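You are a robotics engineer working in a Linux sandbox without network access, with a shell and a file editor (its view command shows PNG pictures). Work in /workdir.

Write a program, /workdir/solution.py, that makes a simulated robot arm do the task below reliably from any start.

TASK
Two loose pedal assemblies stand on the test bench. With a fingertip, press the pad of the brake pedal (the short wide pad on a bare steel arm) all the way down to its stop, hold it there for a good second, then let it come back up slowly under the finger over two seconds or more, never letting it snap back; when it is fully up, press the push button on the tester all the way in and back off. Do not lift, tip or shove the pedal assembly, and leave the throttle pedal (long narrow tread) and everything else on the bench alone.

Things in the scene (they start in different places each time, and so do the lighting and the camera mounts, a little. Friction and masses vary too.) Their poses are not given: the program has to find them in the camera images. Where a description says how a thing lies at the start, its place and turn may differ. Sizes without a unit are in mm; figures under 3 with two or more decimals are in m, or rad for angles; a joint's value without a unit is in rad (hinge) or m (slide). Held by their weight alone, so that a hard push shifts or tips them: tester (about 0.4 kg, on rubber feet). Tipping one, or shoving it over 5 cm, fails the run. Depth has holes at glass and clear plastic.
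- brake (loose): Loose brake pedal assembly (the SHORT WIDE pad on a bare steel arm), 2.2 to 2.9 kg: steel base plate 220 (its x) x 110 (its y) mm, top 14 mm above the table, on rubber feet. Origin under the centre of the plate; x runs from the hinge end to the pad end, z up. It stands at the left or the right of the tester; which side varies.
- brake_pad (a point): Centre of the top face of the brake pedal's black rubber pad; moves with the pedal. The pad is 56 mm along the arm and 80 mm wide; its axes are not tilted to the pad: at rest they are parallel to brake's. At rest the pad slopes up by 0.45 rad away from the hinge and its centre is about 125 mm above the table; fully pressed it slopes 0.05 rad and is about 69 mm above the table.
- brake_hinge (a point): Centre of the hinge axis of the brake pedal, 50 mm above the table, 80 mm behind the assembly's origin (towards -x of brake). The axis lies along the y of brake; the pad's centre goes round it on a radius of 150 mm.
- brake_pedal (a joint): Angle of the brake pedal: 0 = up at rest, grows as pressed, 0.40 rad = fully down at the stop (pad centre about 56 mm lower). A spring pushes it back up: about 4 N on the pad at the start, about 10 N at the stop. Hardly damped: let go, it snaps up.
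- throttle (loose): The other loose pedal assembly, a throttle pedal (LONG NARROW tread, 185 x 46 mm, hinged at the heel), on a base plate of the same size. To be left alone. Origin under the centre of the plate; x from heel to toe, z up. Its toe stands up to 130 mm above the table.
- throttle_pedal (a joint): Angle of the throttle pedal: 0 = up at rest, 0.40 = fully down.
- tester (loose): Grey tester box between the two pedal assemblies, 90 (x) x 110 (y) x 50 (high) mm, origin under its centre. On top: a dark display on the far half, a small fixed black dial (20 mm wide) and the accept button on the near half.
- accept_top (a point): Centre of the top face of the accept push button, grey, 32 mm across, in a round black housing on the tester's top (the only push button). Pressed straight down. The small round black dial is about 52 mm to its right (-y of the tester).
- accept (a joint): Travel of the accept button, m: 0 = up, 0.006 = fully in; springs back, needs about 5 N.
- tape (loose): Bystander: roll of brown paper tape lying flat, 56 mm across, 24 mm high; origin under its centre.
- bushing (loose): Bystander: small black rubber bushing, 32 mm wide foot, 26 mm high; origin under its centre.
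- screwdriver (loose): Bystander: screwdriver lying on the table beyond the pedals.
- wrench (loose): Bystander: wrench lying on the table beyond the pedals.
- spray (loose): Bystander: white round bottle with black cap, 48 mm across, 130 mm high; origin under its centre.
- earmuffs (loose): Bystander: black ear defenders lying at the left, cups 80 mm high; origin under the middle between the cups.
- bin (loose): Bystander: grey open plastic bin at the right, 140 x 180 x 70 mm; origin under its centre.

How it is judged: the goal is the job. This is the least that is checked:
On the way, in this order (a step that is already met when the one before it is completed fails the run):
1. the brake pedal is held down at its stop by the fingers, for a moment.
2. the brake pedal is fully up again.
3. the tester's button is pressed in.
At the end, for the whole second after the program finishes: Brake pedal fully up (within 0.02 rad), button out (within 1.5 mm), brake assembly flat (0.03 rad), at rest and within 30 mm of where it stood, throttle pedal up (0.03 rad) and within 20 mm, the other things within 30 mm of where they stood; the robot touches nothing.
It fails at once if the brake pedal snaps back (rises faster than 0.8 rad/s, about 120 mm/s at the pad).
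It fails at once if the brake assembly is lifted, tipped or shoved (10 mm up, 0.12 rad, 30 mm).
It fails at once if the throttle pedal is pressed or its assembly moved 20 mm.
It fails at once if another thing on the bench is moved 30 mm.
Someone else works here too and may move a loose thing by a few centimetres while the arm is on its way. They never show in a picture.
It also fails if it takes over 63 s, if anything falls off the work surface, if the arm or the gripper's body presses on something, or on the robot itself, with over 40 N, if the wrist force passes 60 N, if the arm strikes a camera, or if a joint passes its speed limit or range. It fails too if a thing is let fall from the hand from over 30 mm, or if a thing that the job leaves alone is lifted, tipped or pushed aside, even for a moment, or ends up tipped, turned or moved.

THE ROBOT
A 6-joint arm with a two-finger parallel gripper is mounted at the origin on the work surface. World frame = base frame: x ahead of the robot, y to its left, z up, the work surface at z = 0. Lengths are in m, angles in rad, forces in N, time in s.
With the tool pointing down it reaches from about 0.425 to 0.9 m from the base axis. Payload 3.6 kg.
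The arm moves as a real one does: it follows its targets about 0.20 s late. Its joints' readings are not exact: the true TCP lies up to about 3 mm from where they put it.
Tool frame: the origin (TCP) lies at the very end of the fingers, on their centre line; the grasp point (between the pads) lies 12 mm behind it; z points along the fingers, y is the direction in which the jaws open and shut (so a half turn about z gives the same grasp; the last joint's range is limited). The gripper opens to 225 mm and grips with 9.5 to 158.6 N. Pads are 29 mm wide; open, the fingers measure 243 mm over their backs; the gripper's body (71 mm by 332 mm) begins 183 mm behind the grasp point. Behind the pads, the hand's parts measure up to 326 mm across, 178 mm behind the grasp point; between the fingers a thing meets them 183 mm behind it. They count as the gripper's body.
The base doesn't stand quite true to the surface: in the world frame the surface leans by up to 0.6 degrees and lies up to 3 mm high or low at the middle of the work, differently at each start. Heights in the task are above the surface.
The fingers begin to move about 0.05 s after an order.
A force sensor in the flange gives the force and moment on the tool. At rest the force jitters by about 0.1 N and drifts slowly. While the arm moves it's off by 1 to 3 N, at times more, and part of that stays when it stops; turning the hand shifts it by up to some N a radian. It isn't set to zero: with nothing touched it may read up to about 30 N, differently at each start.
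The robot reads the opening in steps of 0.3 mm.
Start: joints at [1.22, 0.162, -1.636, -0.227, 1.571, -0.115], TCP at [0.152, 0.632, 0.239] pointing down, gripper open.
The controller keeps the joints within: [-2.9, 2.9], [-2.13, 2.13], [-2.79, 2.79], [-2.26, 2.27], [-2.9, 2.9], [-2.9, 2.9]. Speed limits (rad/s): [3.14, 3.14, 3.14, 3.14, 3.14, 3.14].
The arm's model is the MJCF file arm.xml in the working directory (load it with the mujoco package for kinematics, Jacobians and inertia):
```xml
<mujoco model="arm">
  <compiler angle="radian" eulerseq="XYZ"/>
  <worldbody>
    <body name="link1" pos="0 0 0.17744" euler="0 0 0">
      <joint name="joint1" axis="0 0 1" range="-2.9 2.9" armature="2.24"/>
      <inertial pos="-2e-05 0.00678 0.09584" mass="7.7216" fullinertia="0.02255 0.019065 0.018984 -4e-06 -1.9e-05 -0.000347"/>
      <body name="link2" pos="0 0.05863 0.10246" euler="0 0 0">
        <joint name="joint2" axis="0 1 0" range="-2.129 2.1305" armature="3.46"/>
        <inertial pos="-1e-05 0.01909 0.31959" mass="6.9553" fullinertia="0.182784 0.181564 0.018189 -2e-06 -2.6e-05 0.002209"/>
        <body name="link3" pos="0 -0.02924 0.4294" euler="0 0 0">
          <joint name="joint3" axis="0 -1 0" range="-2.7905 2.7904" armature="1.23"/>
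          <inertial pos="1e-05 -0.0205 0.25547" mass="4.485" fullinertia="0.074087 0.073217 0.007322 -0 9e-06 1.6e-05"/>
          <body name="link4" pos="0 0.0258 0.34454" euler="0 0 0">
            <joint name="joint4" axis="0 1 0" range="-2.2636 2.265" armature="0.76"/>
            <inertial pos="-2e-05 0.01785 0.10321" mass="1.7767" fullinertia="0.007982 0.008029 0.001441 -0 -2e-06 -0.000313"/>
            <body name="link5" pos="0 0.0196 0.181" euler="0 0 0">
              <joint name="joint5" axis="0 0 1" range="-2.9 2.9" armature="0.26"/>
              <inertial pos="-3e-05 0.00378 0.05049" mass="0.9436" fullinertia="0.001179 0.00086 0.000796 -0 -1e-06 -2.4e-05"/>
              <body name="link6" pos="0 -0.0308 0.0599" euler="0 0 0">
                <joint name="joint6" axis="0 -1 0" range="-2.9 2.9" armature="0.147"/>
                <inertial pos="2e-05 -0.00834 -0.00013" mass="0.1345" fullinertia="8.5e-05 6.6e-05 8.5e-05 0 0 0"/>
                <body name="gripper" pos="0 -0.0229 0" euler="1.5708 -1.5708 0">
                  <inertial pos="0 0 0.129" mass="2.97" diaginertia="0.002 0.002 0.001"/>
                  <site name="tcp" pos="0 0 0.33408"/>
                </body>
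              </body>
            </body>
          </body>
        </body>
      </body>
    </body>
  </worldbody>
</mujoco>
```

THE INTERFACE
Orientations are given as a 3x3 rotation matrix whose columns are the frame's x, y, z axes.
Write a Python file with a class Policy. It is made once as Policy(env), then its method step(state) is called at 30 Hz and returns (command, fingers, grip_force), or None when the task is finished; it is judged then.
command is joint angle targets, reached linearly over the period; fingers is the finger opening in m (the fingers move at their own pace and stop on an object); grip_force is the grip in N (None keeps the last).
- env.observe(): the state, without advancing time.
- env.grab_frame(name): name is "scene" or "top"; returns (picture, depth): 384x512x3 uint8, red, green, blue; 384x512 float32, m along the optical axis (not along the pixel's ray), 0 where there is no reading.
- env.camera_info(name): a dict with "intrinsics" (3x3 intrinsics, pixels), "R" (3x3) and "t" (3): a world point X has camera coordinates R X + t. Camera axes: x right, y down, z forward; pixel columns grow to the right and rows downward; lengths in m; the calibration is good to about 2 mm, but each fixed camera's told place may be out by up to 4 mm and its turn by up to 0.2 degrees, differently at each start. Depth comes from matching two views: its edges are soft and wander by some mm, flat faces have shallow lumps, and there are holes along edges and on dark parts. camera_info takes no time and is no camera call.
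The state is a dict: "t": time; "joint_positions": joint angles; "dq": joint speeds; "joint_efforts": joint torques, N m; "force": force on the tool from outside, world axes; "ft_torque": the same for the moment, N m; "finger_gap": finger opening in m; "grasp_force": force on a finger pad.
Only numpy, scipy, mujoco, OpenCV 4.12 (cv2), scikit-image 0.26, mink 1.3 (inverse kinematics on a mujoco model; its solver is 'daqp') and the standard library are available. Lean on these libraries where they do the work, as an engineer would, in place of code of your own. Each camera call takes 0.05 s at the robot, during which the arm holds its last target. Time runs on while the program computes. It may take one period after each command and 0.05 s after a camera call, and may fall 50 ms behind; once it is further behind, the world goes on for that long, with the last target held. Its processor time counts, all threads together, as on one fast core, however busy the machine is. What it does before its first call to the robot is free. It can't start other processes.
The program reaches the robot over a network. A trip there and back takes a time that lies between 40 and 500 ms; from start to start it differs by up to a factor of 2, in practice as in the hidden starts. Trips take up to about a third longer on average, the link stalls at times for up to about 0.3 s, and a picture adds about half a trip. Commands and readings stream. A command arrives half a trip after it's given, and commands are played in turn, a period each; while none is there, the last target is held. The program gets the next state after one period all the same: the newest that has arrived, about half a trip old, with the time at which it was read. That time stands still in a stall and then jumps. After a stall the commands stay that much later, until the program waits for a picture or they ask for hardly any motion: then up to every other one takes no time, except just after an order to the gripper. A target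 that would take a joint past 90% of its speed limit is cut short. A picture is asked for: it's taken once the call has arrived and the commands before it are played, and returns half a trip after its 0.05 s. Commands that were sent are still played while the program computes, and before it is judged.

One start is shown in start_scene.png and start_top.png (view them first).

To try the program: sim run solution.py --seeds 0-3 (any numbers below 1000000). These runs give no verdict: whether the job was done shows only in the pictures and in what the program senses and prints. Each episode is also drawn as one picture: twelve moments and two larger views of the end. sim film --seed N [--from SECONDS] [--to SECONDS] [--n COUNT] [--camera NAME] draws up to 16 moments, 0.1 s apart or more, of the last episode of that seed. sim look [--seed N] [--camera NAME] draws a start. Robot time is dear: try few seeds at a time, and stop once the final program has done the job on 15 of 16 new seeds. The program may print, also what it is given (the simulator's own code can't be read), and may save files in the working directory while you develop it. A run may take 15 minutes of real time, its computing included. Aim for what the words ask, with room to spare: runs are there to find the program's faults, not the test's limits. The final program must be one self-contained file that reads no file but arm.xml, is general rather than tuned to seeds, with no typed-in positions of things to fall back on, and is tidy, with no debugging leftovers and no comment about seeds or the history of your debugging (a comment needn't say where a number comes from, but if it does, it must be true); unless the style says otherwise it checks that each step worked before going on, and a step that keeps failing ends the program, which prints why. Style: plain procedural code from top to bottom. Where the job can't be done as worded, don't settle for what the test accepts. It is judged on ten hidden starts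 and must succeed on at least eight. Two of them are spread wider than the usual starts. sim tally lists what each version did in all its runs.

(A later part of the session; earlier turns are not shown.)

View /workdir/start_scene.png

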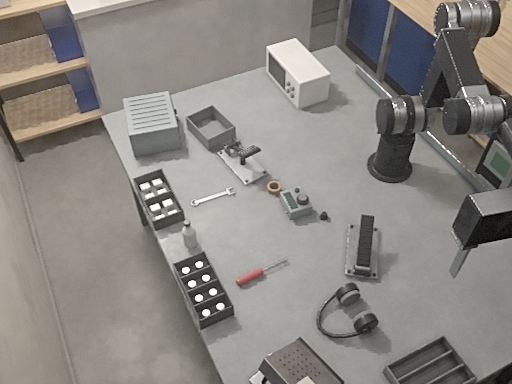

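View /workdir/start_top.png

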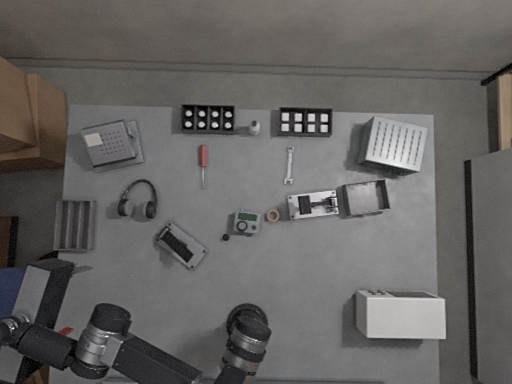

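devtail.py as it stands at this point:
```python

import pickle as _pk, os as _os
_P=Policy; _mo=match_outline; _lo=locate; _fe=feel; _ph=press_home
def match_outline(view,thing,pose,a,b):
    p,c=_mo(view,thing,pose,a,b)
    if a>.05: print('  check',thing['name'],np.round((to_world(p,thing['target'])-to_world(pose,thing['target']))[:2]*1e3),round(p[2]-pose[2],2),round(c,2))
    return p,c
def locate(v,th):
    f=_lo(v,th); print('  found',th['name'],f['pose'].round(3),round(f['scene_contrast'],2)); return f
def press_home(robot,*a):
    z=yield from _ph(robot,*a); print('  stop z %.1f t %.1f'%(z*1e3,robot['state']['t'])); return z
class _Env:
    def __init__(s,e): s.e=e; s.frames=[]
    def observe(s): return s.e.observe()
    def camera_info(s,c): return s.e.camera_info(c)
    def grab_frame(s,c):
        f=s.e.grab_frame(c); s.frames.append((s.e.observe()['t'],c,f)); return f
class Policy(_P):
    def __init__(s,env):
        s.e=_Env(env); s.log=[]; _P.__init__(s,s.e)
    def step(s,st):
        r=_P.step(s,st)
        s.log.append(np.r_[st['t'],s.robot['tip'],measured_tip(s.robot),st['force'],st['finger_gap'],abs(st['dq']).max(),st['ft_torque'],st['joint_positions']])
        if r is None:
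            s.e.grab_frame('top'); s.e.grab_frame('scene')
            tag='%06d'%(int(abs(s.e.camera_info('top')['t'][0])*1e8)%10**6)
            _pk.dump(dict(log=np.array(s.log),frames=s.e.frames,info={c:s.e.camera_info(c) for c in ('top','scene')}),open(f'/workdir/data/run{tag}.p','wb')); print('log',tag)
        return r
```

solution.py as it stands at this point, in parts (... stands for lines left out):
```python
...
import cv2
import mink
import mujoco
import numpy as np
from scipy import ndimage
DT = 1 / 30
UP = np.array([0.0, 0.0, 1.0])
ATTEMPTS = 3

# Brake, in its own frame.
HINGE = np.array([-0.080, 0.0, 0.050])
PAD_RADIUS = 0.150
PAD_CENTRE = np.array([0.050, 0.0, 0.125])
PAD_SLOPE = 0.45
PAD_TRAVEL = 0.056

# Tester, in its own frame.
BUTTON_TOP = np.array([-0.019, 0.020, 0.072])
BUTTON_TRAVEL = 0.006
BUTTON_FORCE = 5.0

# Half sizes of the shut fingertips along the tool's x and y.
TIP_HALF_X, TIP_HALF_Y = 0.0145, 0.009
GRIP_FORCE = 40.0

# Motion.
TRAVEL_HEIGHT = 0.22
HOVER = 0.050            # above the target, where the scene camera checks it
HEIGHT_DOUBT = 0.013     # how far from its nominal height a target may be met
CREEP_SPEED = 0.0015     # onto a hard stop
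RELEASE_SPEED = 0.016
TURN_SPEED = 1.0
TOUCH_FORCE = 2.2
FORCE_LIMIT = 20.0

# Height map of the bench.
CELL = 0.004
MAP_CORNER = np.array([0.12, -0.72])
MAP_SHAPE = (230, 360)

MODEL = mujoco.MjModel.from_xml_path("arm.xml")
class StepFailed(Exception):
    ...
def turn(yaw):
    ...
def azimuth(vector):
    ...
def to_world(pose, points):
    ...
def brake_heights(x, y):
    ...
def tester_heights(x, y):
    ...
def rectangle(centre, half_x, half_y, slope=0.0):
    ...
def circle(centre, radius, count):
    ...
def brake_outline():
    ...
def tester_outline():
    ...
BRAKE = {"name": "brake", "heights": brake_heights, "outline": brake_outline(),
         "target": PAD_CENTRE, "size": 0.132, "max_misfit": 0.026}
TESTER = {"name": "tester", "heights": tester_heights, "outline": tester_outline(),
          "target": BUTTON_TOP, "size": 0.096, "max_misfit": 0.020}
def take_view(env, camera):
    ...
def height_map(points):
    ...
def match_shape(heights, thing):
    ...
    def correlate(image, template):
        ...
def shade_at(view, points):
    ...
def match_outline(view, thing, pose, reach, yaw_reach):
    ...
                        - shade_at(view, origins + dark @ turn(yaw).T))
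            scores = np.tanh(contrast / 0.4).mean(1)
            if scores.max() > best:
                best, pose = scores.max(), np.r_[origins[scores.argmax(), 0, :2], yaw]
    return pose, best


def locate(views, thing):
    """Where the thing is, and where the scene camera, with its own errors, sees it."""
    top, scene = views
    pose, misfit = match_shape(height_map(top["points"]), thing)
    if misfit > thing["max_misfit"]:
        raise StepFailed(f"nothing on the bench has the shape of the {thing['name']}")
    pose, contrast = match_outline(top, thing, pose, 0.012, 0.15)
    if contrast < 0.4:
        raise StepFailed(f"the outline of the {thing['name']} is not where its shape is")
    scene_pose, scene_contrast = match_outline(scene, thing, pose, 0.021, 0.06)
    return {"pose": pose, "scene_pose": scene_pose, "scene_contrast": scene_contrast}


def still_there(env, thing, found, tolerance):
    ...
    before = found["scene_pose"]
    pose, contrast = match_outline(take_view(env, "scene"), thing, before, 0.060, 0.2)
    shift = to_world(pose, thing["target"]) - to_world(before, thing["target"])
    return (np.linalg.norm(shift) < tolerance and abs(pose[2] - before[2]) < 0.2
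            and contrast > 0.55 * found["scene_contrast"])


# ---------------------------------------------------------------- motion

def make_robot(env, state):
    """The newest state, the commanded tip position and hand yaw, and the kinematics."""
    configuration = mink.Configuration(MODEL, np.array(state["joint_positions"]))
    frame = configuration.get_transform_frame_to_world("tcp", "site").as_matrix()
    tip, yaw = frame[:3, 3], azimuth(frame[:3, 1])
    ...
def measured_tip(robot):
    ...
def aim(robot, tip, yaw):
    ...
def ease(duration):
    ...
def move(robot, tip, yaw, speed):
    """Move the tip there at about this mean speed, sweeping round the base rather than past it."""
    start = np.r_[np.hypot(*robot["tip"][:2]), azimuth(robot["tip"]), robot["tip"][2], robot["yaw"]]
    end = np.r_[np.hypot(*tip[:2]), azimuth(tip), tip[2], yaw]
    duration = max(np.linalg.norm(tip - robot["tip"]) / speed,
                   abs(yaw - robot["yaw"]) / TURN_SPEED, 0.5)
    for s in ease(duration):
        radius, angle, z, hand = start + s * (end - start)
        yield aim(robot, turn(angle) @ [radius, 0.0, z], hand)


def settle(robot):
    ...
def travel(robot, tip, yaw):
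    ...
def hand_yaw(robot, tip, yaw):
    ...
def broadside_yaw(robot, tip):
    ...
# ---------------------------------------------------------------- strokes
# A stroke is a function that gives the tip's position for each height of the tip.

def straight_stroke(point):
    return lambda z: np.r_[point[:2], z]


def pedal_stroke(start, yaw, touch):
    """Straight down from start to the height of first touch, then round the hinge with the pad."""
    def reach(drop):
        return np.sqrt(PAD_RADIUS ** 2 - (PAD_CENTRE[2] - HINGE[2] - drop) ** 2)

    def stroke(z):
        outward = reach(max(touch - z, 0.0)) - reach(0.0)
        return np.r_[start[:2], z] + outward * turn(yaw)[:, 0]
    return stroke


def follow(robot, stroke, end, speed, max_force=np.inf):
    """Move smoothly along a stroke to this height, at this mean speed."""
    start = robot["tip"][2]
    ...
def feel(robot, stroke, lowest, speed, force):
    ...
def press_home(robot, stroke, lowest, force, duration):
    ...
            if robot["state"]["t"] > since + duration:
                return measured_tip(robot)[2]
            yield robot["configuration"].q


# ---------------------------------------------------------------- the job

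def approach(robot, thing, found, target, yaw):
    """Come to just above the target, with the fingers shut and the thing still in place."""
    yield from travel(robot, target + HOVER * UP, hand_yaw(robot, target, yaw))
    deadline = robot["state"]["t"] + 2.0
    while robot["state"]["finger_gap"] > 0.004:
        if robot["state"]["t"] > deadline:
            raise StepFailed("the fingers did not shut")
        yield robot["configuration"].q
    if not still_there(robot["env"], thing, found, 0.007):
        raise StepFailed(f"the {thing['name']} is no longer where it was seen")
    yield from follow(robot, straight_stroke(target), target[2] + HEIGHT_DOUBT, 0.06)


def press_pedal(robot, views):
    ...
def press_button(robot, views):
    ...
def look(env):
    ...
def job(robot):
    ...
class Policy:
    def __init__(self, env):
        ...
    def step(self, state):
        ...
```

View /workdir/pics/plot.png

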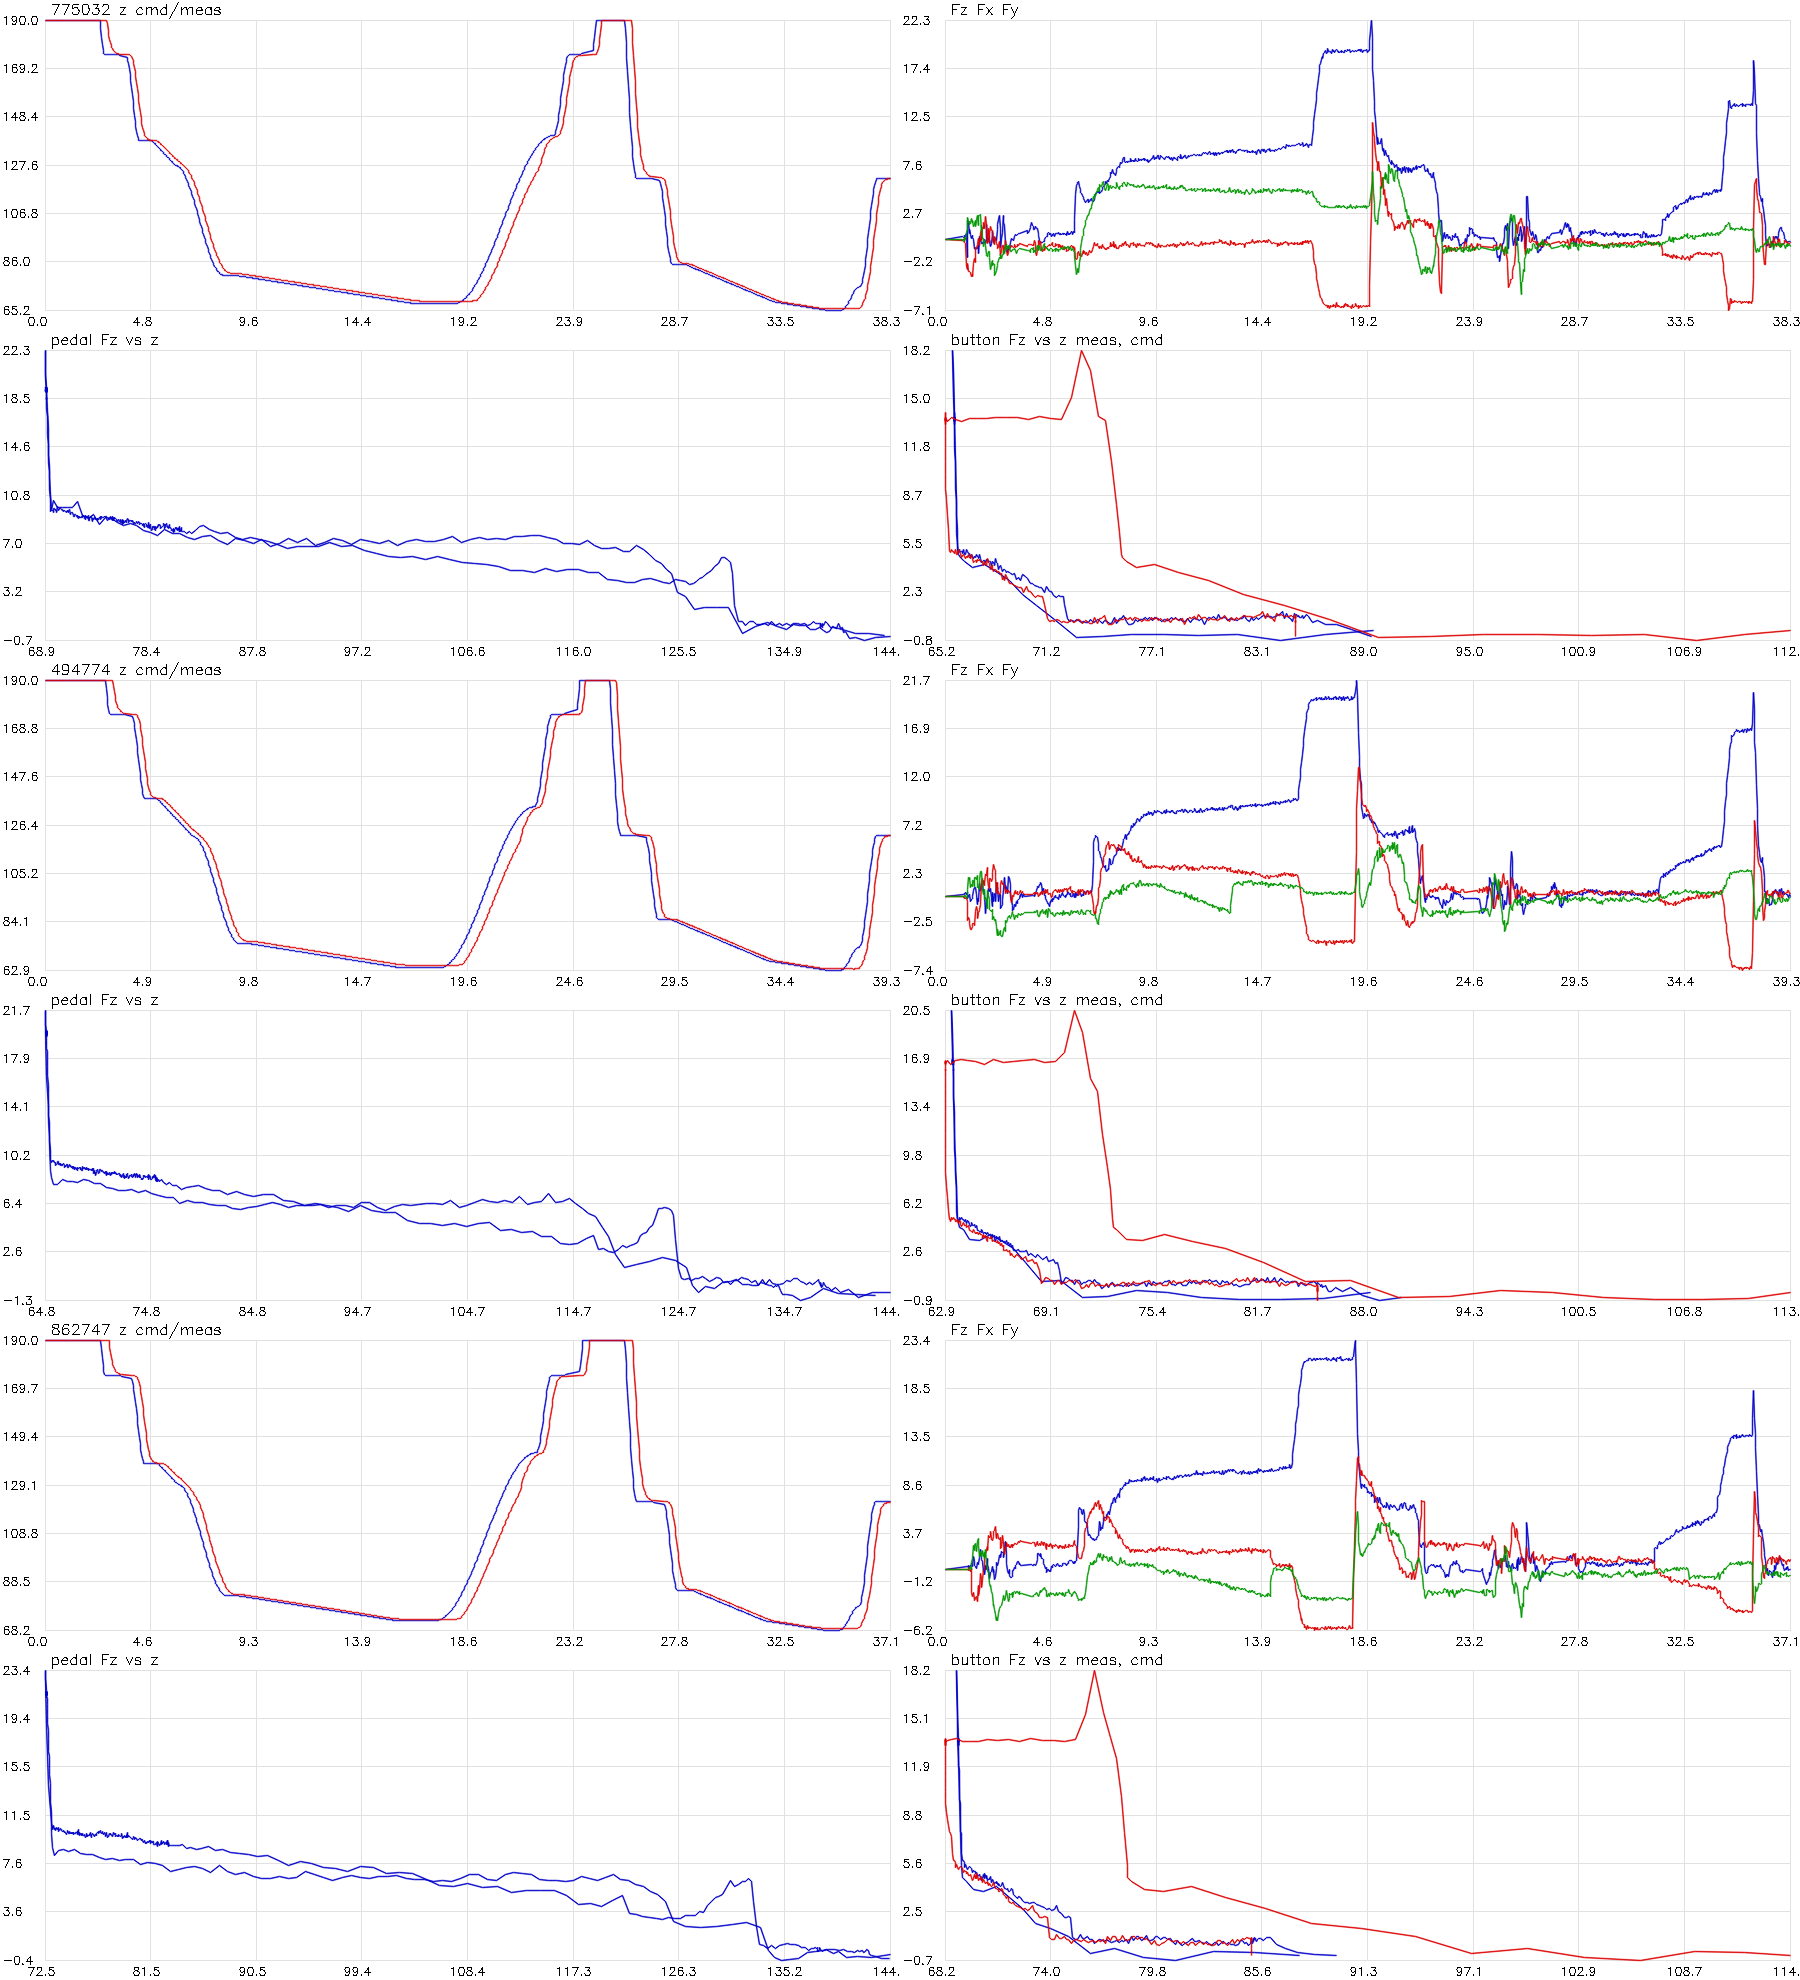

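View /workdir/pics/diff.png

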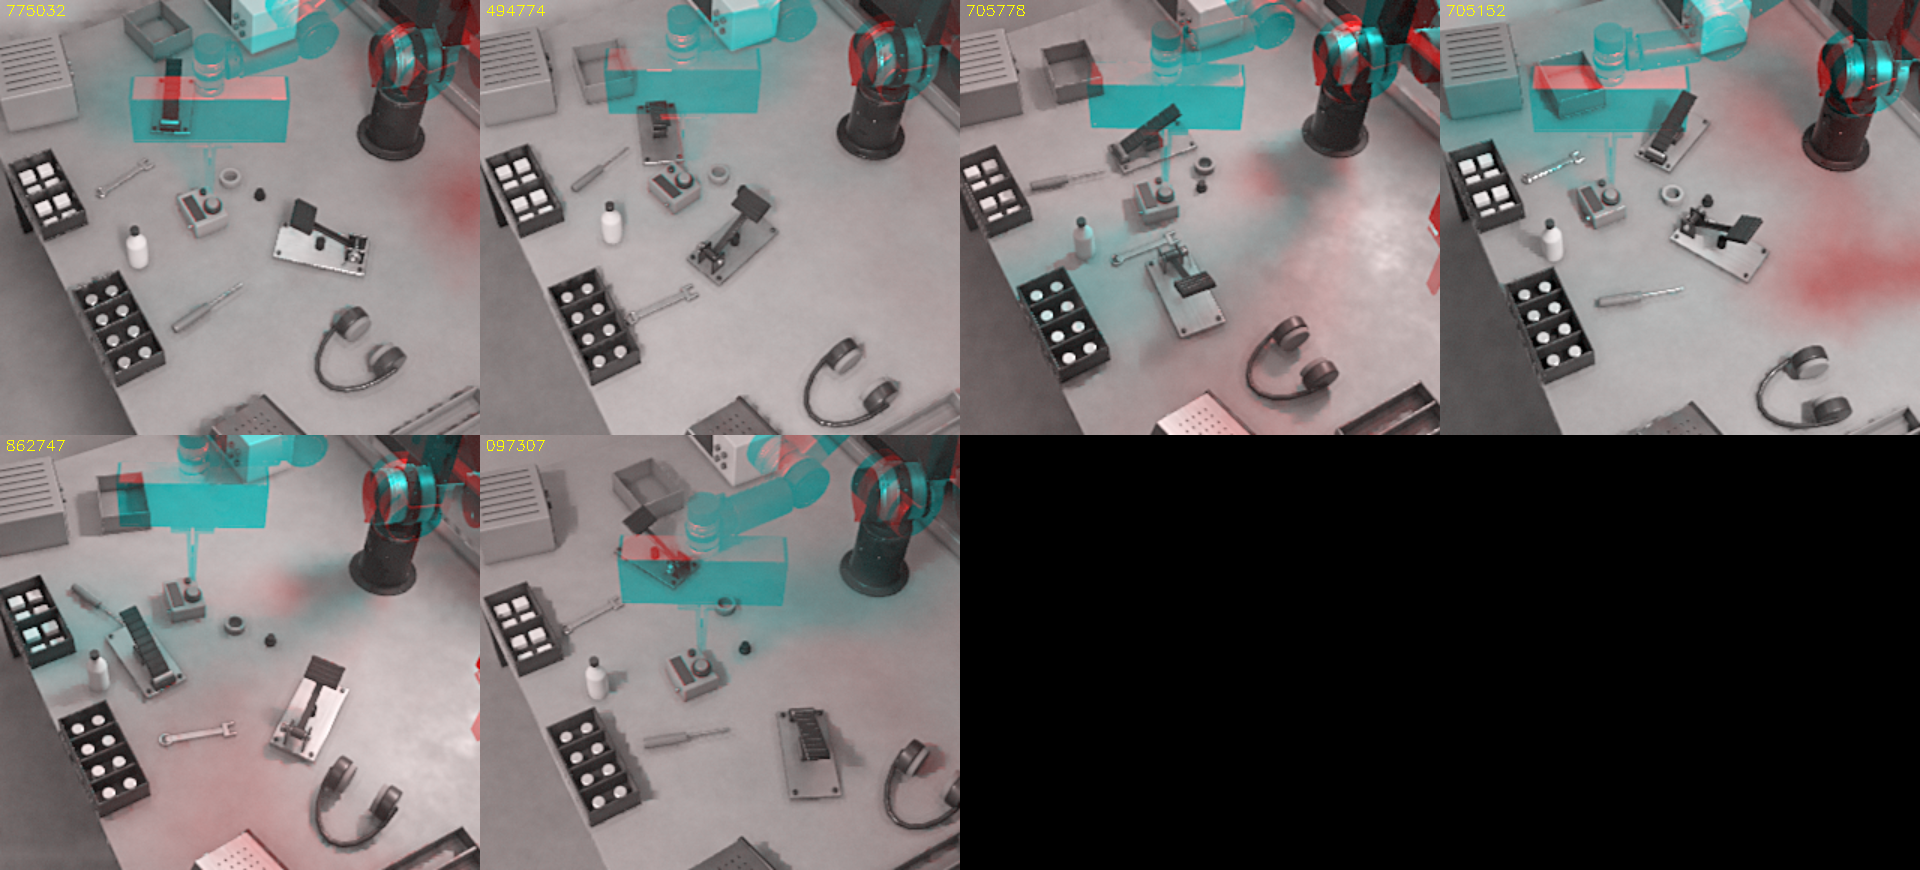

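```bash
cd /workdir; python - <<'E'
s=open('solution.py').read()
def rep(a,b):
    global s
    assert s.count(a)==1,(a,s.count(a)); s=s.replace(a,b)
rep('''HEIGHT_DOUBT = 0.013     # how far from its nominal height a target may be met
''','''PAD_DOUBT = 0.018        # how far from its nominal height the pad may be met
BUTTON_DOUBT = 0.011     # the same for the button
''')
rep('TOUCH_FORCE = 2.2\n','')
rep('PAD_TRAVEL = 0.056\n','PAD_TRAVEL = 0.056\nPAD_TOUCH_FORCE = 2.2\n')
rep('BUTTON_FORCE = 5.0\n','BUTTON_TOUCH_FORCE = 1.7\nBUTTON_FORCE = 5.0\n')
a=s.index('def locate'); b=s.index('# ---------------------------------------------------------------- motion')
s=s[:a]+'''def locate(top, thing):
    """The thing's pose, from a view of the top camera."""
    pose, misfit = match_shape(height_map(top["points"]), thing)
    if misfit > thing["max_misfit"]:
        raise StepFailed(f"nothing on the bench has the shape of the {thing['name']}")
    pose, contrast = match_outline(top, thing, pose, 0.015, 0.15)
    if contrast < 0.4:
        raise StepFailed(f"the outline of the {thing['name']} is not where its shape is")
    return pose


def same_place(thing, pose, other, tolerance):
    shift = to_world(pose, thing["target"]) - to_world(other, thing["target"])
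    return np.linalg.norm(shift) < tolerance and np.cos(pose[2] - other[2]) > np.cos(0.25)


def look_again(env, thing, before, tolerance):
    """A new scene camera sighting (pose, contrast), and whether it agrees with the one before."""
    pose, contrast = match_outline(take_view(env, "scene"), thing, before[0], 0.060, 0.2)
    agrees = same_place(thing, pose, before[0], tolerance) and contrast > 0.55 * before[1]
    return (pose, contrast), agrees


'''+s[b:]
rep('''    duration = max(np.linalg.norm(tip - robot["tip"]) / speed,
                   abs(yaw - robot["yaw"]) / TURN_SPEED, 0.5)
''','''    _, sweep, _, twist = end - start
    duration = max(np.linalg.norm(tip - robot["tip"]) / speed, abs(twist - sweep) / TURN_SPEED, 0.5)
''')
rep('''def pedal_stroke(start, yaw, touch):
    """Straight down from start to the height of first touch, then round the hinge with the pad."""
    def reach(drop):
        return np.sqrt(PAD_RADIUS ** 2 - (PAD_CENTRE[2] - HINGE[2] - drop) ** 2)

    def stroke(z):
        outward = reach(max(touch - z, 0.0)) - reach(0.0)
        return np.r_[start[:2], z] + outward * turn(yaw)[:, 0]
''','''def pedal_stroke(start, yaw, touch):
    """Straight above start; below it, round the hinge with a pad first met at height touch."""
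    def from_hinge(z):
        return np.sqrt(PAD_RADIUS ** 2 - (PAD_CENTRE[2] - HINGE[2] + z - touch) ** 2)

    def stroke(z):
        outward = from_hinge(min(z, start[2])) - from_hinge(start[2])
        return np.r_[start[:2], z] + outward * turn(yaw)[:, 0]
''')
a=s.index('def approach'); b=s.index('class Policy')
s=s[:a]+'''def approach(robot, thing, sighting, confirmed, target, yaw):
    """Come to just above the target with the fingers shut; returns the sighting from there."""
    yield from travel(robot, target + HOVER * UP, hand_yaw(robot, target, yaw))
    deadline = robot["state"]["t"] + 2.0
    while robot["state"]["finger_gap"] > 0.004:
        if robot["state"]["t"] > deadline:
            raise StepFailed("the fingers did not shut")
        yield robot["configuration"].q
    sighting, agrees = look_again(robot["env"], thing, sighting, 0.007)
    if not (agrees or confirmed):
        raise StepFailed(f"the {thing['name']} is no longer where it was seen")
    return sighting


def press_pedal(robot, pose, sighting, confirmed):
    # The hand is square to the pedal, whichever way is nearer to broadside. The sloping pad is
    # met by the fingertips' leading edge, so that edge is aimed at its centre.
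    broadside = broadside_yaw(robot, to_world(pose, PAD_CENTRE))
    if abs(np.cos(pose[2] - broadside)) > np.sqrt(0.5):
        yaw, edge = pose[2], TIP_HALF_Y
    else:
        yaw, edge = pose[2] + np.pi / 2, TIP_HALF_X
    pad = to_world(pose, PAD_CENTRE - [edge, 0.0, 0.0])
    sighting = yield from approach(robot, BRAKE, sighting, confirmed, pad, yaw)

    stroke, touch, failure = straight_stroke(pad), pad[2] + PAD_DOUBT, None
    yield from follow(robot, stroke, touch, 0.06)
    zero = yield from settle(robot)
    try:
        touch = yield from feel(robot, stroke, pad[2] - PAD_DOUBT, 0.010, zero + PAD_TOUCH_FORCE)
        stroke = pedal_stroke(robot["tip"], pose[2], touch)
        bottom = touch - PAD_TRAVEL
        yield from follow(robot, stroke, bottom + 0.004, 0.022, zero + FORCE_LIMIT)
        spring = yield from settle(robot)
        if spring - zero < 4.0:
            raise StepFailed("the pedal is not under the fingers")
        stop = yield from press_home(robot, stroke, bottom - 0.014,
                                     min(spring + 5.0, zero + FORCE_LIMIT), 1.7)
        if touch - stop < PAD_TRAVEL - 0.009:
            raise StepFailed(f"the pedal stopped after only {1000 * (touch - stop):.0f} mm")
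        print(f"Pedal held at its stop, {1000 * (touch - stop):.0f} mm down.")
    except StepFailed as error:
        failure = error

    # Whatever happened, the pedal is let up slowly.
    yield from follow(robot, stroke, touch + 0.010, RELEASE_SPEED)
    yield from follow(robot, stroke, pad[2] + HOVER, 0.05)
    yield from settle(robot)
    if failure:
        raise failure
    _, agrees = look_again(robot["env"], BRAKE, sighting, 0.012)
    if not agrees:
        raise StepFailed("the pad is not back where it was")
    print("Pedal up again.")


def press_button(robot, pose, sighting, confirmed):
    button = to_world(pose, BUTTON_TOP)
    yield from approach(robot, TESTER, sighting, confirmed, button, broadside_yaw(robot, button))

    stroke, failure = straight_stroke(button), None
    lowest = button[2] - BUTTON_DOUBT - BUTTON_TRAVEL - 0.002
    yield from follow(robot, stroke, button[2] + BUTTON_DOUBT, 0.06)
    zero = yield from settle(robot)
    try:
        touch = yield from feel(robot, stroke, lowest, 0.004, zero + BUTTON_TOUCH_FORCE)
        stop = yield from press_home(robot, stroke, lowest, zero + BUTTON_FORCE + 4.0, 0.7)
        if touch - stop < BUTTON_TRAVEL / 3:
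            raise StepFailed("what the fingers pressed did not give like the button")
        print(f"Button pressed to its stop, {1000 * (touch - stop):.1f} mm after it was felt.")
    except StepFailed as error:
        failure = error

    yield from follow(robot, stroke, robot["tip"][2] + 0.010, 0.012)
    yield from follow(robot, stroke, button[2] + HOVER, 0.06)
    yield from settle(robot)
    if failure:
        raise failure


def job(robot):
    """Do the two presses; after a failure, get out of the cameras' way and look afresh."""
    env = robot["env"]
    top, scene = take_view(env, "top"), take_view(env, "scene")
    for thing, press in ((BRAKE, press_pedal), (TESTER, press_button)):
        pose = None
        for attempt in range(ATTEMPTS):
            try:
                if attempt:
                    yield from travel(robot, *robot["home"])
                    top, scene = take_view(env, "top"), take_view(env, "scene")
                earlier, pose = pose, locate(top, thing)
                # Two looks from the top that agree outweigh a doubt of the scene camera.
                confirmed = earlier is not None and same_place(thing, pose, earlier, 0.004)
                # The scene camera has its own errors, so it is only ever compared with itself.
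                sighting = match_outline(scene, thing, pose, 0.021, 0.06)
                yield from press(robot, pose, sighting, confirmed)
                break
            except StepFailed as error:
                print(f"{thing['name']}, attempt {attempt + 1}: {error}.")
        else:
            print(f"Giving up on the {thing['name']} after {ATTEMPTS} attempts.")
            return
    print("Done.")


'''+s[b:]
open('solution.py','w').write(s)
d=open('devtail.py').read()
d=d.replace("f=_lo(v,th); print('  found',th['name'],f['pose'].round(3),round(f['scene_contrast'],2)); return f","f=_lo(v,th); print('  found',th['name'],f.round(3)); return f")
open('devtail.py','w').write(d)
E
cat > inject.py <<'E'

_seen=set(); _lo2=locate
def locate(v,th):
    f=_lo2(v,th)
    if th['name'] not in _seen:
        _seen.add(th['name']); f=f+[0.03,-0.03,0.1]
    return f
E
cat solution.py devtail.py inject.py > dev_inject.py; sim run dev_inject.py --seeds 7-8
```

```text
seed 7: ran (58.3 s, 1.32 s of it while the program computed)
  peaks (forces smoothed over 0.04 s; joint_speed as a share of its limit): {'wrist_N': 22.42, 'joint_speed': 0.32}
  printed:
      found brake [ 0.498 -0.319 -1.187]
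      check brake [-13.  34.] -0.2 0.84
    brake, attempt 1: the brake is no longer where it was seen.
      found brake [ 0.497 -0.319 -1.173]
      check brake [1. 1.] -0.03 0.86
      stop z 65.9 t 28.4
    Pedal held at its stop, 58 mm down.
      check brake [0. 0.] 0.0 0.86
    Pedal up again.
      found tester [ 0.603  0.078 -0.006]
      check tester [-35.  11.] -0.04 0.75
    tester, attempt 1: the tester is no longer where it was seen.
      found tester [ 0.603  0.078 -0.006]
      check tester [0. 0.] 0.0 0.74
      stop z 68.4 t 54.4
    Button pressed to its stop, 5.7 mm after it was felt.
    Done.
    log 097307
seed 8: ran (56.22 s, 1.36 s of it while the program computed)
  peaks (forces smoothed over 0.04 s; joint_speed as a share of its limit): {'wrist_N': 25.23, 'joint_speed': 0.4}
  printed:
      found brake [ 0.51  -0.134  1.363]
      check brake [ 1. 18.] -0.03 0.64
    brake, attempt 1: the brake is no longer where it was seen.
      found brake [ 0.509 -0.134  1.353]
      check brake [0. 0.] 0.0 0.65
      stop z 67.7 t 25.5
    Pedal held at its stop, 58 mm down.
      check brake [0. 0.] 0.0 0.65
    Pedal up again.
      found tester [ 0.718 -0.07  -0.436]
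      check tester [-10.   8.] -0.04 0.6
    tester, attempt 1: the tester is no longer where it was seen.
      found tester [ 0.718 -0.07  -0.436]
      check tester [0. 0.] -0.01 0.59
      stop z 65.3 t 52.4
    Button pressed to its stop, 5.2 mm after it was felt.
    Done.
    log 960940
seed 7 drawn, picture: /workdir/pics/film_26_7.png
seed 8 drawn, picture: /workdir/pics/film_26_8.png
2 run
```

```bash
cd /workdir; cat > timing.py <<'E'
import pickle,glob,numpy as np
for f in sorted(glob.glob('data/run*.p')):
    L=pickle.load(open(f,'rb'))['log']; L=L[np.r_[True,np.diff(L[:,0])>0]]; t,z=L[:,0],L[:,6]; F=L[:,9]-L[0,9]
    h=np.nonzero((F>13)&(np.linalg.norm(L[:,4:6]-L[-1,4:6],axis=1)>.03))[0]; e=h[-1]; up=e+np.argmax(z[e:]>z[e]+.055)
    v=np.diff(z[e:up+10])/np.diff(t[e:up+10])
    print(f[-8:-2],'hold %.2f s, rise %.2f s, max %.0f mm/s, lateral max %.1f'%(t[e]-t[h[0]],t[up]-t[e],v.max()*1e3,np.linalg.norm(L[h[0]:up,7:9]-L[0,7:9],axis=1).max()))
E
python timing.py; awk 'length>100' solution.py; sed -n 1,60p solution.py; sed -n '/-- motion/,/-- the job/p' solution.py
```

```text
097307 hold 2.90 s, rise 2.80 s, max 30 mm/s, lateral max 14.8
480194 hold 3.20 s, rise 3.13 s, max 30 mm/s, lateral max 12.3
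494774 hold 2.67 s, rise 2.87 s, max 39 mm/s, lateral max 13.3
705152 hold 2.77 s, rise 2.83 s, max 27 mm/s, lateral max 15.1
705778 hold 3.00 s, rise 2.77 s, max 31 mm/s, lateral max 12.9
718446 hold 3.27 s, rise 3.13 s, max 44 mm/s, lateral max 16.9
775032 hold 2.70 s, rise 2.80 s, max 37 mm/s, lateral max 13.7
862747 hold 2.77 s, rise 2.80 s, max 41 mm/s, lateral max 12.8
960940 hold 2.83 s, rise 2.87 s, max 26 mm/s, lateral max 12.5
"""Press the brake pedal to its stop, let it up slowly, then press the tester's button.

Both things are found in the top camera: roughly from their shape in the depth picture, then
finely from their outlines in the colour picture. From just above each one, the scene camera
checks that nobody has moved it. The stops are found by feel.

The job is written as generators that yield one joint target per control period.
A pose on the bench is (x, y, yaw).
"""
import cv2
import mink
import mujoco
import numpy as np
from scipy import ndimage

DT = 1 / 30
UP = np.array([0.0, 0.0, 1.0])
ATTEMPTS = 3

# Brake, in its own frame.
HINGE = np.array([-0.080, 0.0, 0.050])
PAD_RADIUS = 0.150
PAD_CENTRE = np.array([0.050, 0.0, 0.125])
PAD_SLOPE = 0.45
PAD_TRAVEL = 0.056
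PAD_TOUCH_FORCE = 2.2

# Tester, in its own frame.
BUTTON_TOP = np.array([-0.019, 0.020, 0.072])
BUTTON_TRAVEL = 0.006
BUTTON_TOUCH_FORCE = 1.7
BUTTON_FORCE = 5.0

# Half sizes of the shut fingertips along the tool's x and y.
TIP_HALF_X, TIP_HALF_Y = 0.0145, 0.009
GRIP_FORCE = 40.0

# Motion.
TRAVEL_HEIGHT = 0.22
HOVER = 0.050            # above the target, where the scene camera checks it
PAD_DOUBT = 0.018        # how far from its nominal height the pad may be met
BUTTON_DOUBT = 0.011     # the same for the button
CREEP_SPEED = 0.0015     # onto a hard stop
RELEASE_SPEED = 0.016
TURN_SPEED = 1.0
FORCE_LIMIT = 20.0

# Height map of the bench.
CELL = 0.004
MAP_CORNER = np.array([0.12, -0.72])
MAP_SHAPE = (230, 360)

MODEL = mujoco.MjModel.from_xml_path("arm.xml")


class StepFailed(Exception):
    """A step did not do what it should have."""


# ---------------------------------------------------------------- what the things look like
# ---------------------------------------------------------------- motion

def make_robot(env, state):
    """The newest state, the commanded tip position and hand yaw, and the kinematics."""
    configuration = mink.Configuration(MODEL, np.array(state["joint_positions"]))
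    frame = configuration.get_transform_frame_to_world("tcp", "site").as_matrix()
    tip, yaw = frame[:3, 3], azimuth(frame[:3, 1])
    return {"env": env, "state": state, "tip": tip, "yaw": yaw, "home": (tip, yaw),
            "configuration": configuration, "data": mujoco.MjData(MODEL),
            "task": mink.FrameTask("tcp", "site", 1.0, 1.0, lm_damping=1e-3),
            "limits": [mink.ConfigurationLimit(MODEL)]}


def measured_tip(robot):
    robot["data"].qpos[:] = robot["state"]["joint_positions"]
    mujoco.mj_kinematics(MODEL, robot["data"])
    return robot["data"].site("tcp").xpos.copy()


def aim(robot, tip, yaw):
    """Joint target with the tool pointing down at tip and its y axis along yaw."""
    rotation = turn(yaw) @ np.array([[0.0, 1.0, 0.0], [1.0, 0.0, 0.0], [0.0, 0.0, -1.0]])
    task, configuration = robot["task"], robot["configuration"]
    task.set_target(mink.SE3.from_rotation_and_translation(mink.SO3.from_matrix(rotation), tip))
    for _ in range(3):
        velocity = mink.solve_ik(configuration, [task], 1.0, "daqp", 1e-8, limits=robot["limits"])
        configuration.integrate_inplace(velocity, 1.0)
    robot["tip"], robot["yaw"] = tip, yaw
    return configuration.q


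def ease(duration):
    """Smooth fractions up to 1, one per period."""
    n = max(2, int(np.ceil(duration / DT)))
    return (1 - np.cos(np.pi * np.arange(1, n + 1) / n)) / 2


def move(robot, tip, yaw, speed):
    """Move the tip there at about this mean speed, sweeping round the base rather than past it."""
    start = np.r_[np.hypot(*robot["tip"][:2]), azimuth(robot["tip"]), robot["tip"][2], robot["yaw"]]
    end = np.r_[np.hypot(*tip[:2]), azimuth(tip), tip[2], yaw]
    _, sweep, _, twist = end - start
    duration = max(np.linalg.norm(tip - robot["tip"]) / speed, abs(twist - sweep) / TURN_SPEED, 0.5)
    for s in ease(duration):
        radius, angle, z, hand = start + s * (end - start)
        yield aim(robot, turn(angle) @ [radius, 0.0, z], hand)


def settle(robot):
    """Wait until the arm has played its commands and stands; returns the upward force then."""
    start = robot["state"]["t"]
    forces = []
    while len(forces) < 4:
        yield robot["configuration"].q
        state = robot["state"]
        waited = state["t"] - start
        lag = np.linalg.norm(measured_tip(robot) - robot["tip"])
        if waited > 1.5 or (waited > 0.35 and lag < 0.006 and abs(state["dq"]).max() < 0.01):
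            forces.append(state["force"][2])
    return np.mean(forces)


def travel(robot, tip, yaw):
    """Go up, across and down to a point."""
    if robot["tip"][2] < TRAVEL_HEIGHT - 0.001:
        yield from move(robot, np.r_[robot["tip"][:2], TRAVEL_HEIGHT], robot["yaw"], 0.15)
    yield from move(robot, np.r_[tip[:2], max(tip[2], TRAVEL_HEIGHT)], yaw, 0.35)
    if tip[2] < TRAVEL_HEIGHT:
        yield from move(robot, tip, yaw, 0.12)
    yield from settle(robot)
    if np.linalg.norm(measured_tip(robot) - tip) > 0.005:
        raise StepFailed(f"the arm did not reach {np.round(tip, 3)}")


def hand_yaw(robot, tip, yaw):
    """Of yaw and its half turn, the one that leaves the last joint nearest its middle."""
    home_tip, home_yaw = robot["home"]
    neutral = home_yaw + azimuth(tip) - azimuth(home_tip)
    return neutral + (yaw - neutral + np.pi / 2) % np.pi - np.pi / 2


def broadside_yaw(robot, tip):
    """The hand yaw at which the long gripper body hides least from the scene camera."""
    info = robot["env"].camera_info("scene")
    return azimuth(-info["R"].T @ info["t"] - tip) + np.pi / 2


# ---------------------------------------------------------------- strokes
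# A stroke is a function that gives the tip's position for each height of the tip.

def straight_stroke(point):
    return lambda z: np.r_[point[:2], z]


def pedal_stroke(start, yaw, touch):
    """Straight above start; below it, round the hinge with a pad first met at height touch."""
    def from_hinge(z):
        return np.sqrt(PAD_RADIUS ** 2 - (PAD_CENTRE[2] - HINGE[2] + z - touch) ** 2)

    def stroke(z):
        outward = from_hinge(min(z, start[2])) - from_hinge(start[2])
        return np.r_[start[:2], z] + outward * turn(yaw)[:, 0]
    return stroke


def follow(robot, stroke, end, speed, max_force=np.inf):
    """Move smoothly along a stroke to this height, at this mean speed."""
    start = robot["tip"][2]
    for s in ease(abs(end - start) / speed):
        if robot["state"]["force"][2] > max_force:
            return
        yield aim(robot, stroke(start + s * (end - start)), robot["yaw"])


def feel(robot, stroke, lowest, speed, force):
    """Go down a stroke until the upward force passes this value; returns the height read then."""
    felt = []
    while len(felt) < 2:
        z = robot["tip"][2] - speed * DT
        if z < lowest:
            raise StepFailed("the fingers met no resistance where it was expected")
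        yield aim(robot, stroke(z), robot["yaw"])
        felt = felt + [measured_tip(robot)[2]] if robot["state"]["force"][2] > force else []
    return felt[0]


def press_home(robot, stroke, lowest, force, duration):
    """Creep onto the stop and keep over this force on it for this long; returns its height."""
    while True:
        yield from feel(robot, stroke, lowest, CREEP_SPEED, force)
        since = robot["state"]["t"]
        while robot["state"]["force"][2] > force - 1.0:
            if robot["state"]["t"] > since + duration:
                return measured_tip(robot)[2]
            yield robot["configuration"].q


# ---------------------------------------------------------------- the job
```

```bash
cd /workdir; sed -i 's/zero + FORCE_LIMIT), 1.7)/zero + FORCE_LIMIT), PEDAL_HOLD)/; s/^PAD_TOUCH_FORCE = 2.2/&\nPEDAL_HOLD = 1.2/' solution.py; sim run solution.py --seeds 100-107
```

```text
seed 100: ran (38.23 s, 0.51 s of it while the program computed)
  peaks (forces smoothed over 0.04 s; joint_speed as a share of its limit): {'wrist_N': 25.46, 'joint_speed': 0.49}
  printed:
    Pedal held at its stop, 55 mm down.
    Pedal up again.
    Button pressed to its stop, 5.4 mm after it was felt.
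    Done.
seed 101: ran (40.23 s, 0.47 s of it while the program computed)
  peaks (forces smoothed over 0.04 s; joint_speed as a share of its limit): {'wrist_N': 22.46, 'joint_speed': 0.48}
  printed:
    Pedal held at its stop, 57 mm down.
    Pedal up again.
    Button pressed to its stop, 4.9 mm after it was felt.
    Done.
seed 102: ran (37.73 s, 0.47 s of it while the program computed)
  peaks (forces smoothed over 0.04 s; joint_speed as a share of its limit): {'wrist_N': 23.93, 'joint_speed': 0.39}
  printed:
    Pedal held at its stop, 59 mm down.
    Pedal up again.
    Button pressed to its stop, 5.1 mm after it was felt.
    Done.
seed 103: ran (41.19 s, 0.51 s of it while the program computed)
  peaks (forces smoothed over 0.04 s; joint_speed as a share of its limit): {'wrist_N': 23.81, 'joint_speed': 0.49}
  printed:
    Pedal held at its stop, 58 mm down.
    Pedal up again.
    Button pressed to its stop, 5.7 mm after it was felt.
    Done.
seed 104: ran (37.8 s, 0.46 s of it while the program computed)
  peaks (forces smoothed over 0.04 s; joint_speed as a share of its limit): {'wrist_N': 25.03, 'joint_speed': 0.28}
  printed:
    Pedal held at its stop, 59 mm down.
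    Pedal up again.
    Button pressed to its stop, 5.4 mm after it was felt.
    Done.
seed 105: ran (37.62 s, 0.48 s of it while the program computed)
  peaks (forces smoothed over 0.04 s; joint_speed as a share of its limit): {'wrist_N': 23.63, 'joint_speed': 0.29}
  printed:
    Pedal held at its stop, 61 mm down.
    Pedal up again.
    Button pressed to its stop, 5.7 mm after it was felt.
    Done.
seed 106: ran (36.7 s, 0.51 s of it while the program computed)
  peaks (forces smoothed over 0.04 s; joint_speed as a share of its limit): {'wrist_N': 27.52, 'joint_speed': 0.47}
  printed:
    Pedal held at its stop, 56 mm down.
    Pedal up again.
    Button pressed to its stop, 5.5 mm after it was felt.
    Done.
seed 107: ran (39.14 s, 0.48 s of it while the program computed)
  peaks (forces smoothed over 0.04 s; joint_speed as a share of its limit): {'wrist_N': 24.11, 'joint_speed': 0.32}
  printed:
    Pedal held at its stop, 60 mm down.
    Pedal up again.
    Button pressed to its stop, 6.2 mm after it was felt.
    Done.
seed 100 drawn, picture: /workdir/pics/film_34_100.png
seed 101 drawn, picture: /workdir/pics/film_34_101.png
seed 102 drawn, picture: /workdir/pics/film_34_102.png
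seed 103 drawn, picture: /workdir/pics/film_34_103.png
seed 104 drawn, picture: /workdir/pics/film_34_104.png
seed 105 drawn, picture: /workdir/pics/film_34_105.png
seed 106 drawn, picture: /workdir/pics/film_34_106.png
seed 107 drawn, picture: /workdir/pics/film_34_107.png
8 run
```

```bash
cd /workdir; sim run solution.py --seeds 108-115 | grep -v drawn; sim tally solution.py; python - <<'E'
import cv2,glob,numpy as np
ims=[]
for s in range(100,116):
    im=cv2.imread(glob.glob(f'pics/film_*_{s}.png')[-1]); a=cv2.resize(im[:225,:300][45:215,70:240],(240,240),interpolation=cv2.INTER_CUBIC); b=cv2.resize(im[675:,600:][90:430,140:480],(240,240),interpolation=cv2.INTER_AREA)
    ims.append(np.hstack([a,b]))
cv2.imwrite('pics/ends.png',np.vstack([np.hstack(ims[i:i+4]) for i in range(0,16,4)]))
E
```

View /workdir/pics/ends.png

```text
seed 108: ran (33.93 s, 0.45 s of it while the program computed)
  peaks (forces smoothed over 0.04 s; joint_speed as a share of its limit): {'wrist_N': 24.37, 'joint_speed': 0.41}
  printed:
    Pedal held at its stop, 56 mm down.
    Pedal up again.
    Button pressed to its stop, 5.1 mm after it was felt.
    Done.
seed 109: ran (39.99 s, 0.47 s of it while the program computed)
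  peaks (forces smoothed over 0.04 s; joint_speed as a share of its limit): {'wrist_N': 25.51, 'joint_speed': 0.34}
  printed:
    Pedal held at its stop, 62 mm down.
    Pedal up again.
    Button pressed to its stop, 6.2 mm after it was felt.
    Done.
seed 110: ran (38.51 s, 0.55 s of it while the program computed)
  peaks (forces smoothed over 0.04 s; joint_speed as a share of its limit): {'wrist_N': 22.55, 'joint_speed': 0.48}
  printed:
    Pedal held at its stop, 57 mm down.
    Pedal up again.
    Button pressed to its stop, 5.9 mm after it was felt.
    Done.
seed 111: ran (37.26 s, 0.54 s of it while the program computed)
  peaks (forces smoothed over 0.04 s; joint_speed as a share of its limit): {'wrist_N': 25.05, 'joint_speed': 0.33}
  printed:
    Pedal held at its stop, 59 mm down.
    Pedal up again.
    Button pressed to its stop, 5.1 mm after it was felt.
    Done.
seed 112: ran (37.77 s, 0.5 s of it while the program computed)
  peaks (forces smoothed over 0.04 s; joint_speed as a share of its limit): {'wrist_N': 24.42, 'joint_speed': 0.4}
  printed:
    Pedal held at its stop, 58 mm down.
    Pedal up again.
    Button pressed to its stop, 5.2 mm after it was felt.
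    Done.
seed 113: ran (35.51 s, 0.51 s of it while the program computed)
  peaks (forces smoothed over 0.04 s; joint_speed as a share of its limit): {'wrist_N': 25.53, 'joint_speed': 0.39}
  printed:
    Pedal held at its stop, 57 mm down.
    Pedal up again.
    Button pressed to its stop, 4.8 mm after it was felt.
    Done.
seed 114: ran (37.35 s, 0.52 s of it while the program computed)
  peaks (forces smoothed over 0.04 s; joint_speed as a share of its limit): {'wrist_N': 26.24, 'joint_speed': 0.36}
  printed:
    Pedal held at its stop, 56 mm down.
    Pedal up again.
    Button pressed to its stop, 5.7 mm after it was felt.
    Done.
seed 115: ran (40.14 s, 0.53 s of it while the program computed)
  peaks (forces smoothed over 0.04 s; joint_speed as a share of its limit): {'wrist_N': 24.89, 'joint_speed': 0.48}
  printed:
    Pedal held at its stop, 59 mm down.
    Pedal up again.
    Button pressed to its stop, 6.1 mm after it was felt.
    Done.
8 run
version 1, capture.py: 4 runs, on seeds 0-3; peak wrist force 0 N, highest fall 0 mm, largest shift of a thing to be left alone 0 mm
version 2, capture.py: 12 runs, on seeds 4-15; peak wrist force 0 N, highest fall 0 mm, largest shift of a thing to be left alone 0 mm
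version 3, dev.py: 2 runs, on seeds 0-1; peak wrist force 29 N, highest fall 0 mm, largest shift of a thing to be left alone 0 mm
version 4, dev.py: 6 runs, on seeds 2-7; peak wrist force 26 N, highest fall 0 mm, largest shift of a thing to be left alone 0 mm
version 5, dev_inject.py: 2 runs, on seeds 7-8; peak wrist force 25 N, highest fall 0 mm, largest shift of a thing to be left alone 0 mm
version 6, solution.py as it stands: 16 runs, on seeds 100-115; peak wrist force 28 N, highest fall 0 mm, largest shift of a thing to be left alone 0 mm
```

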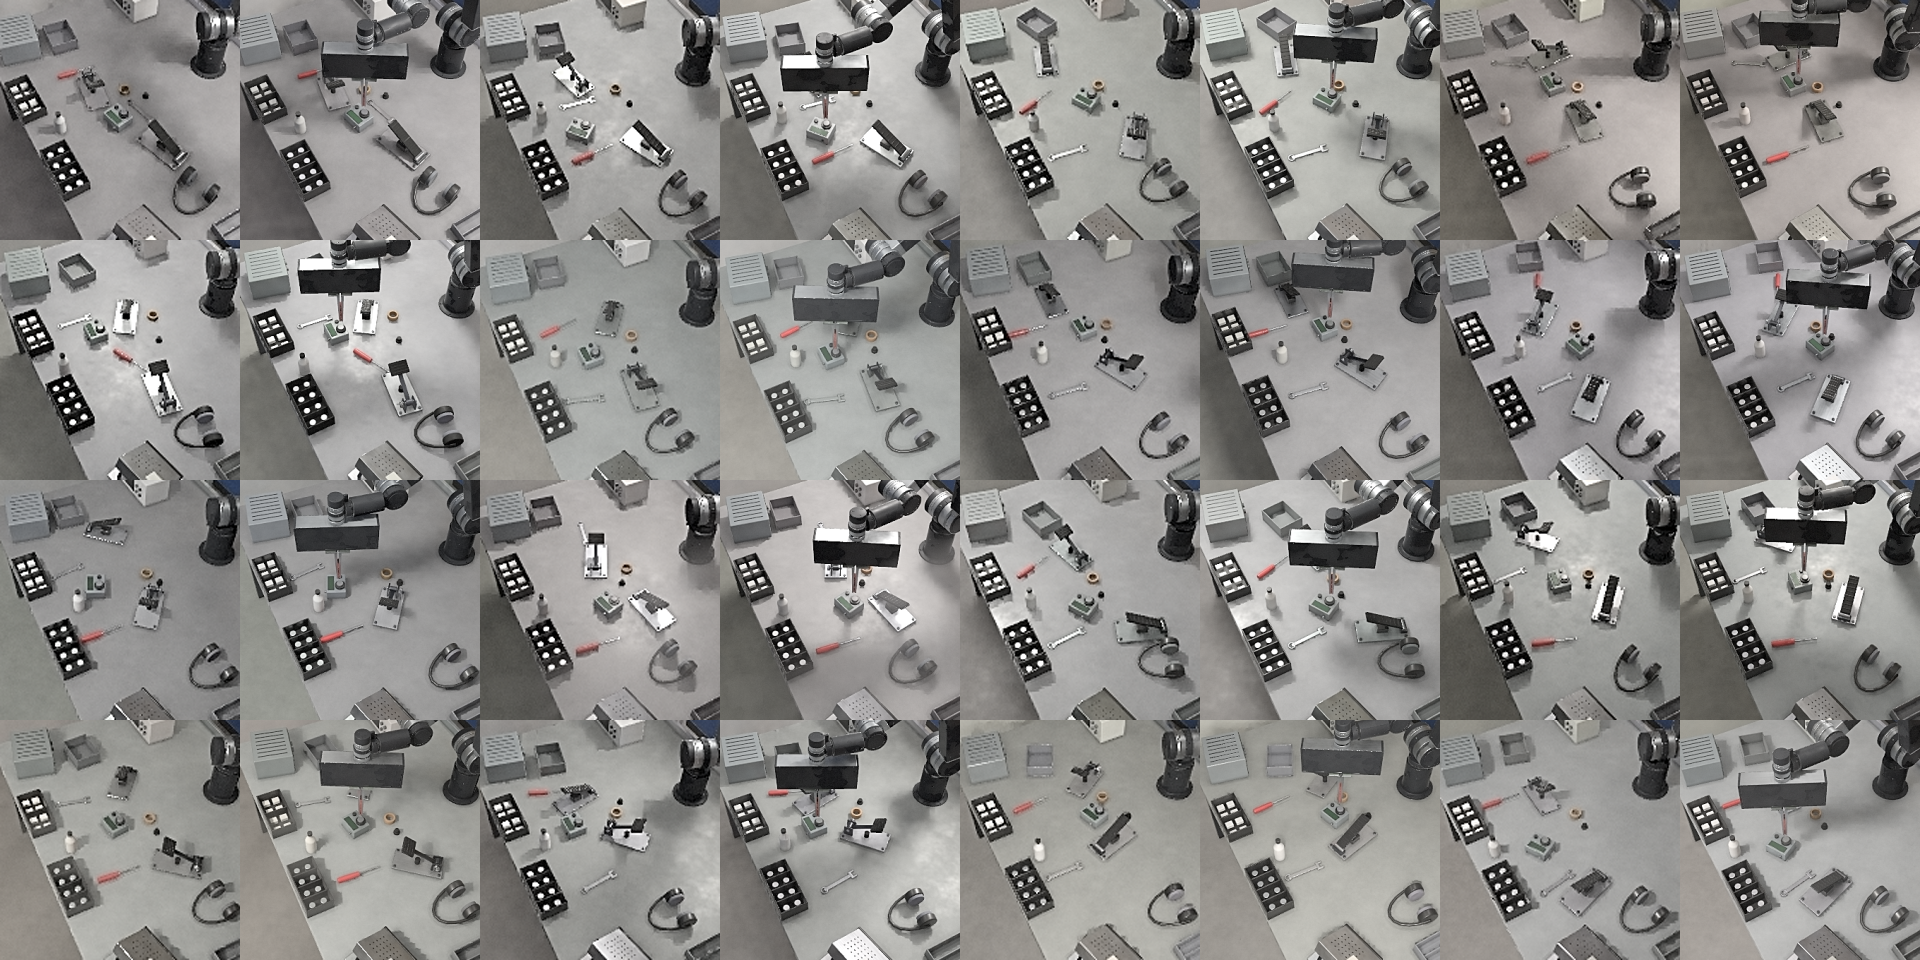

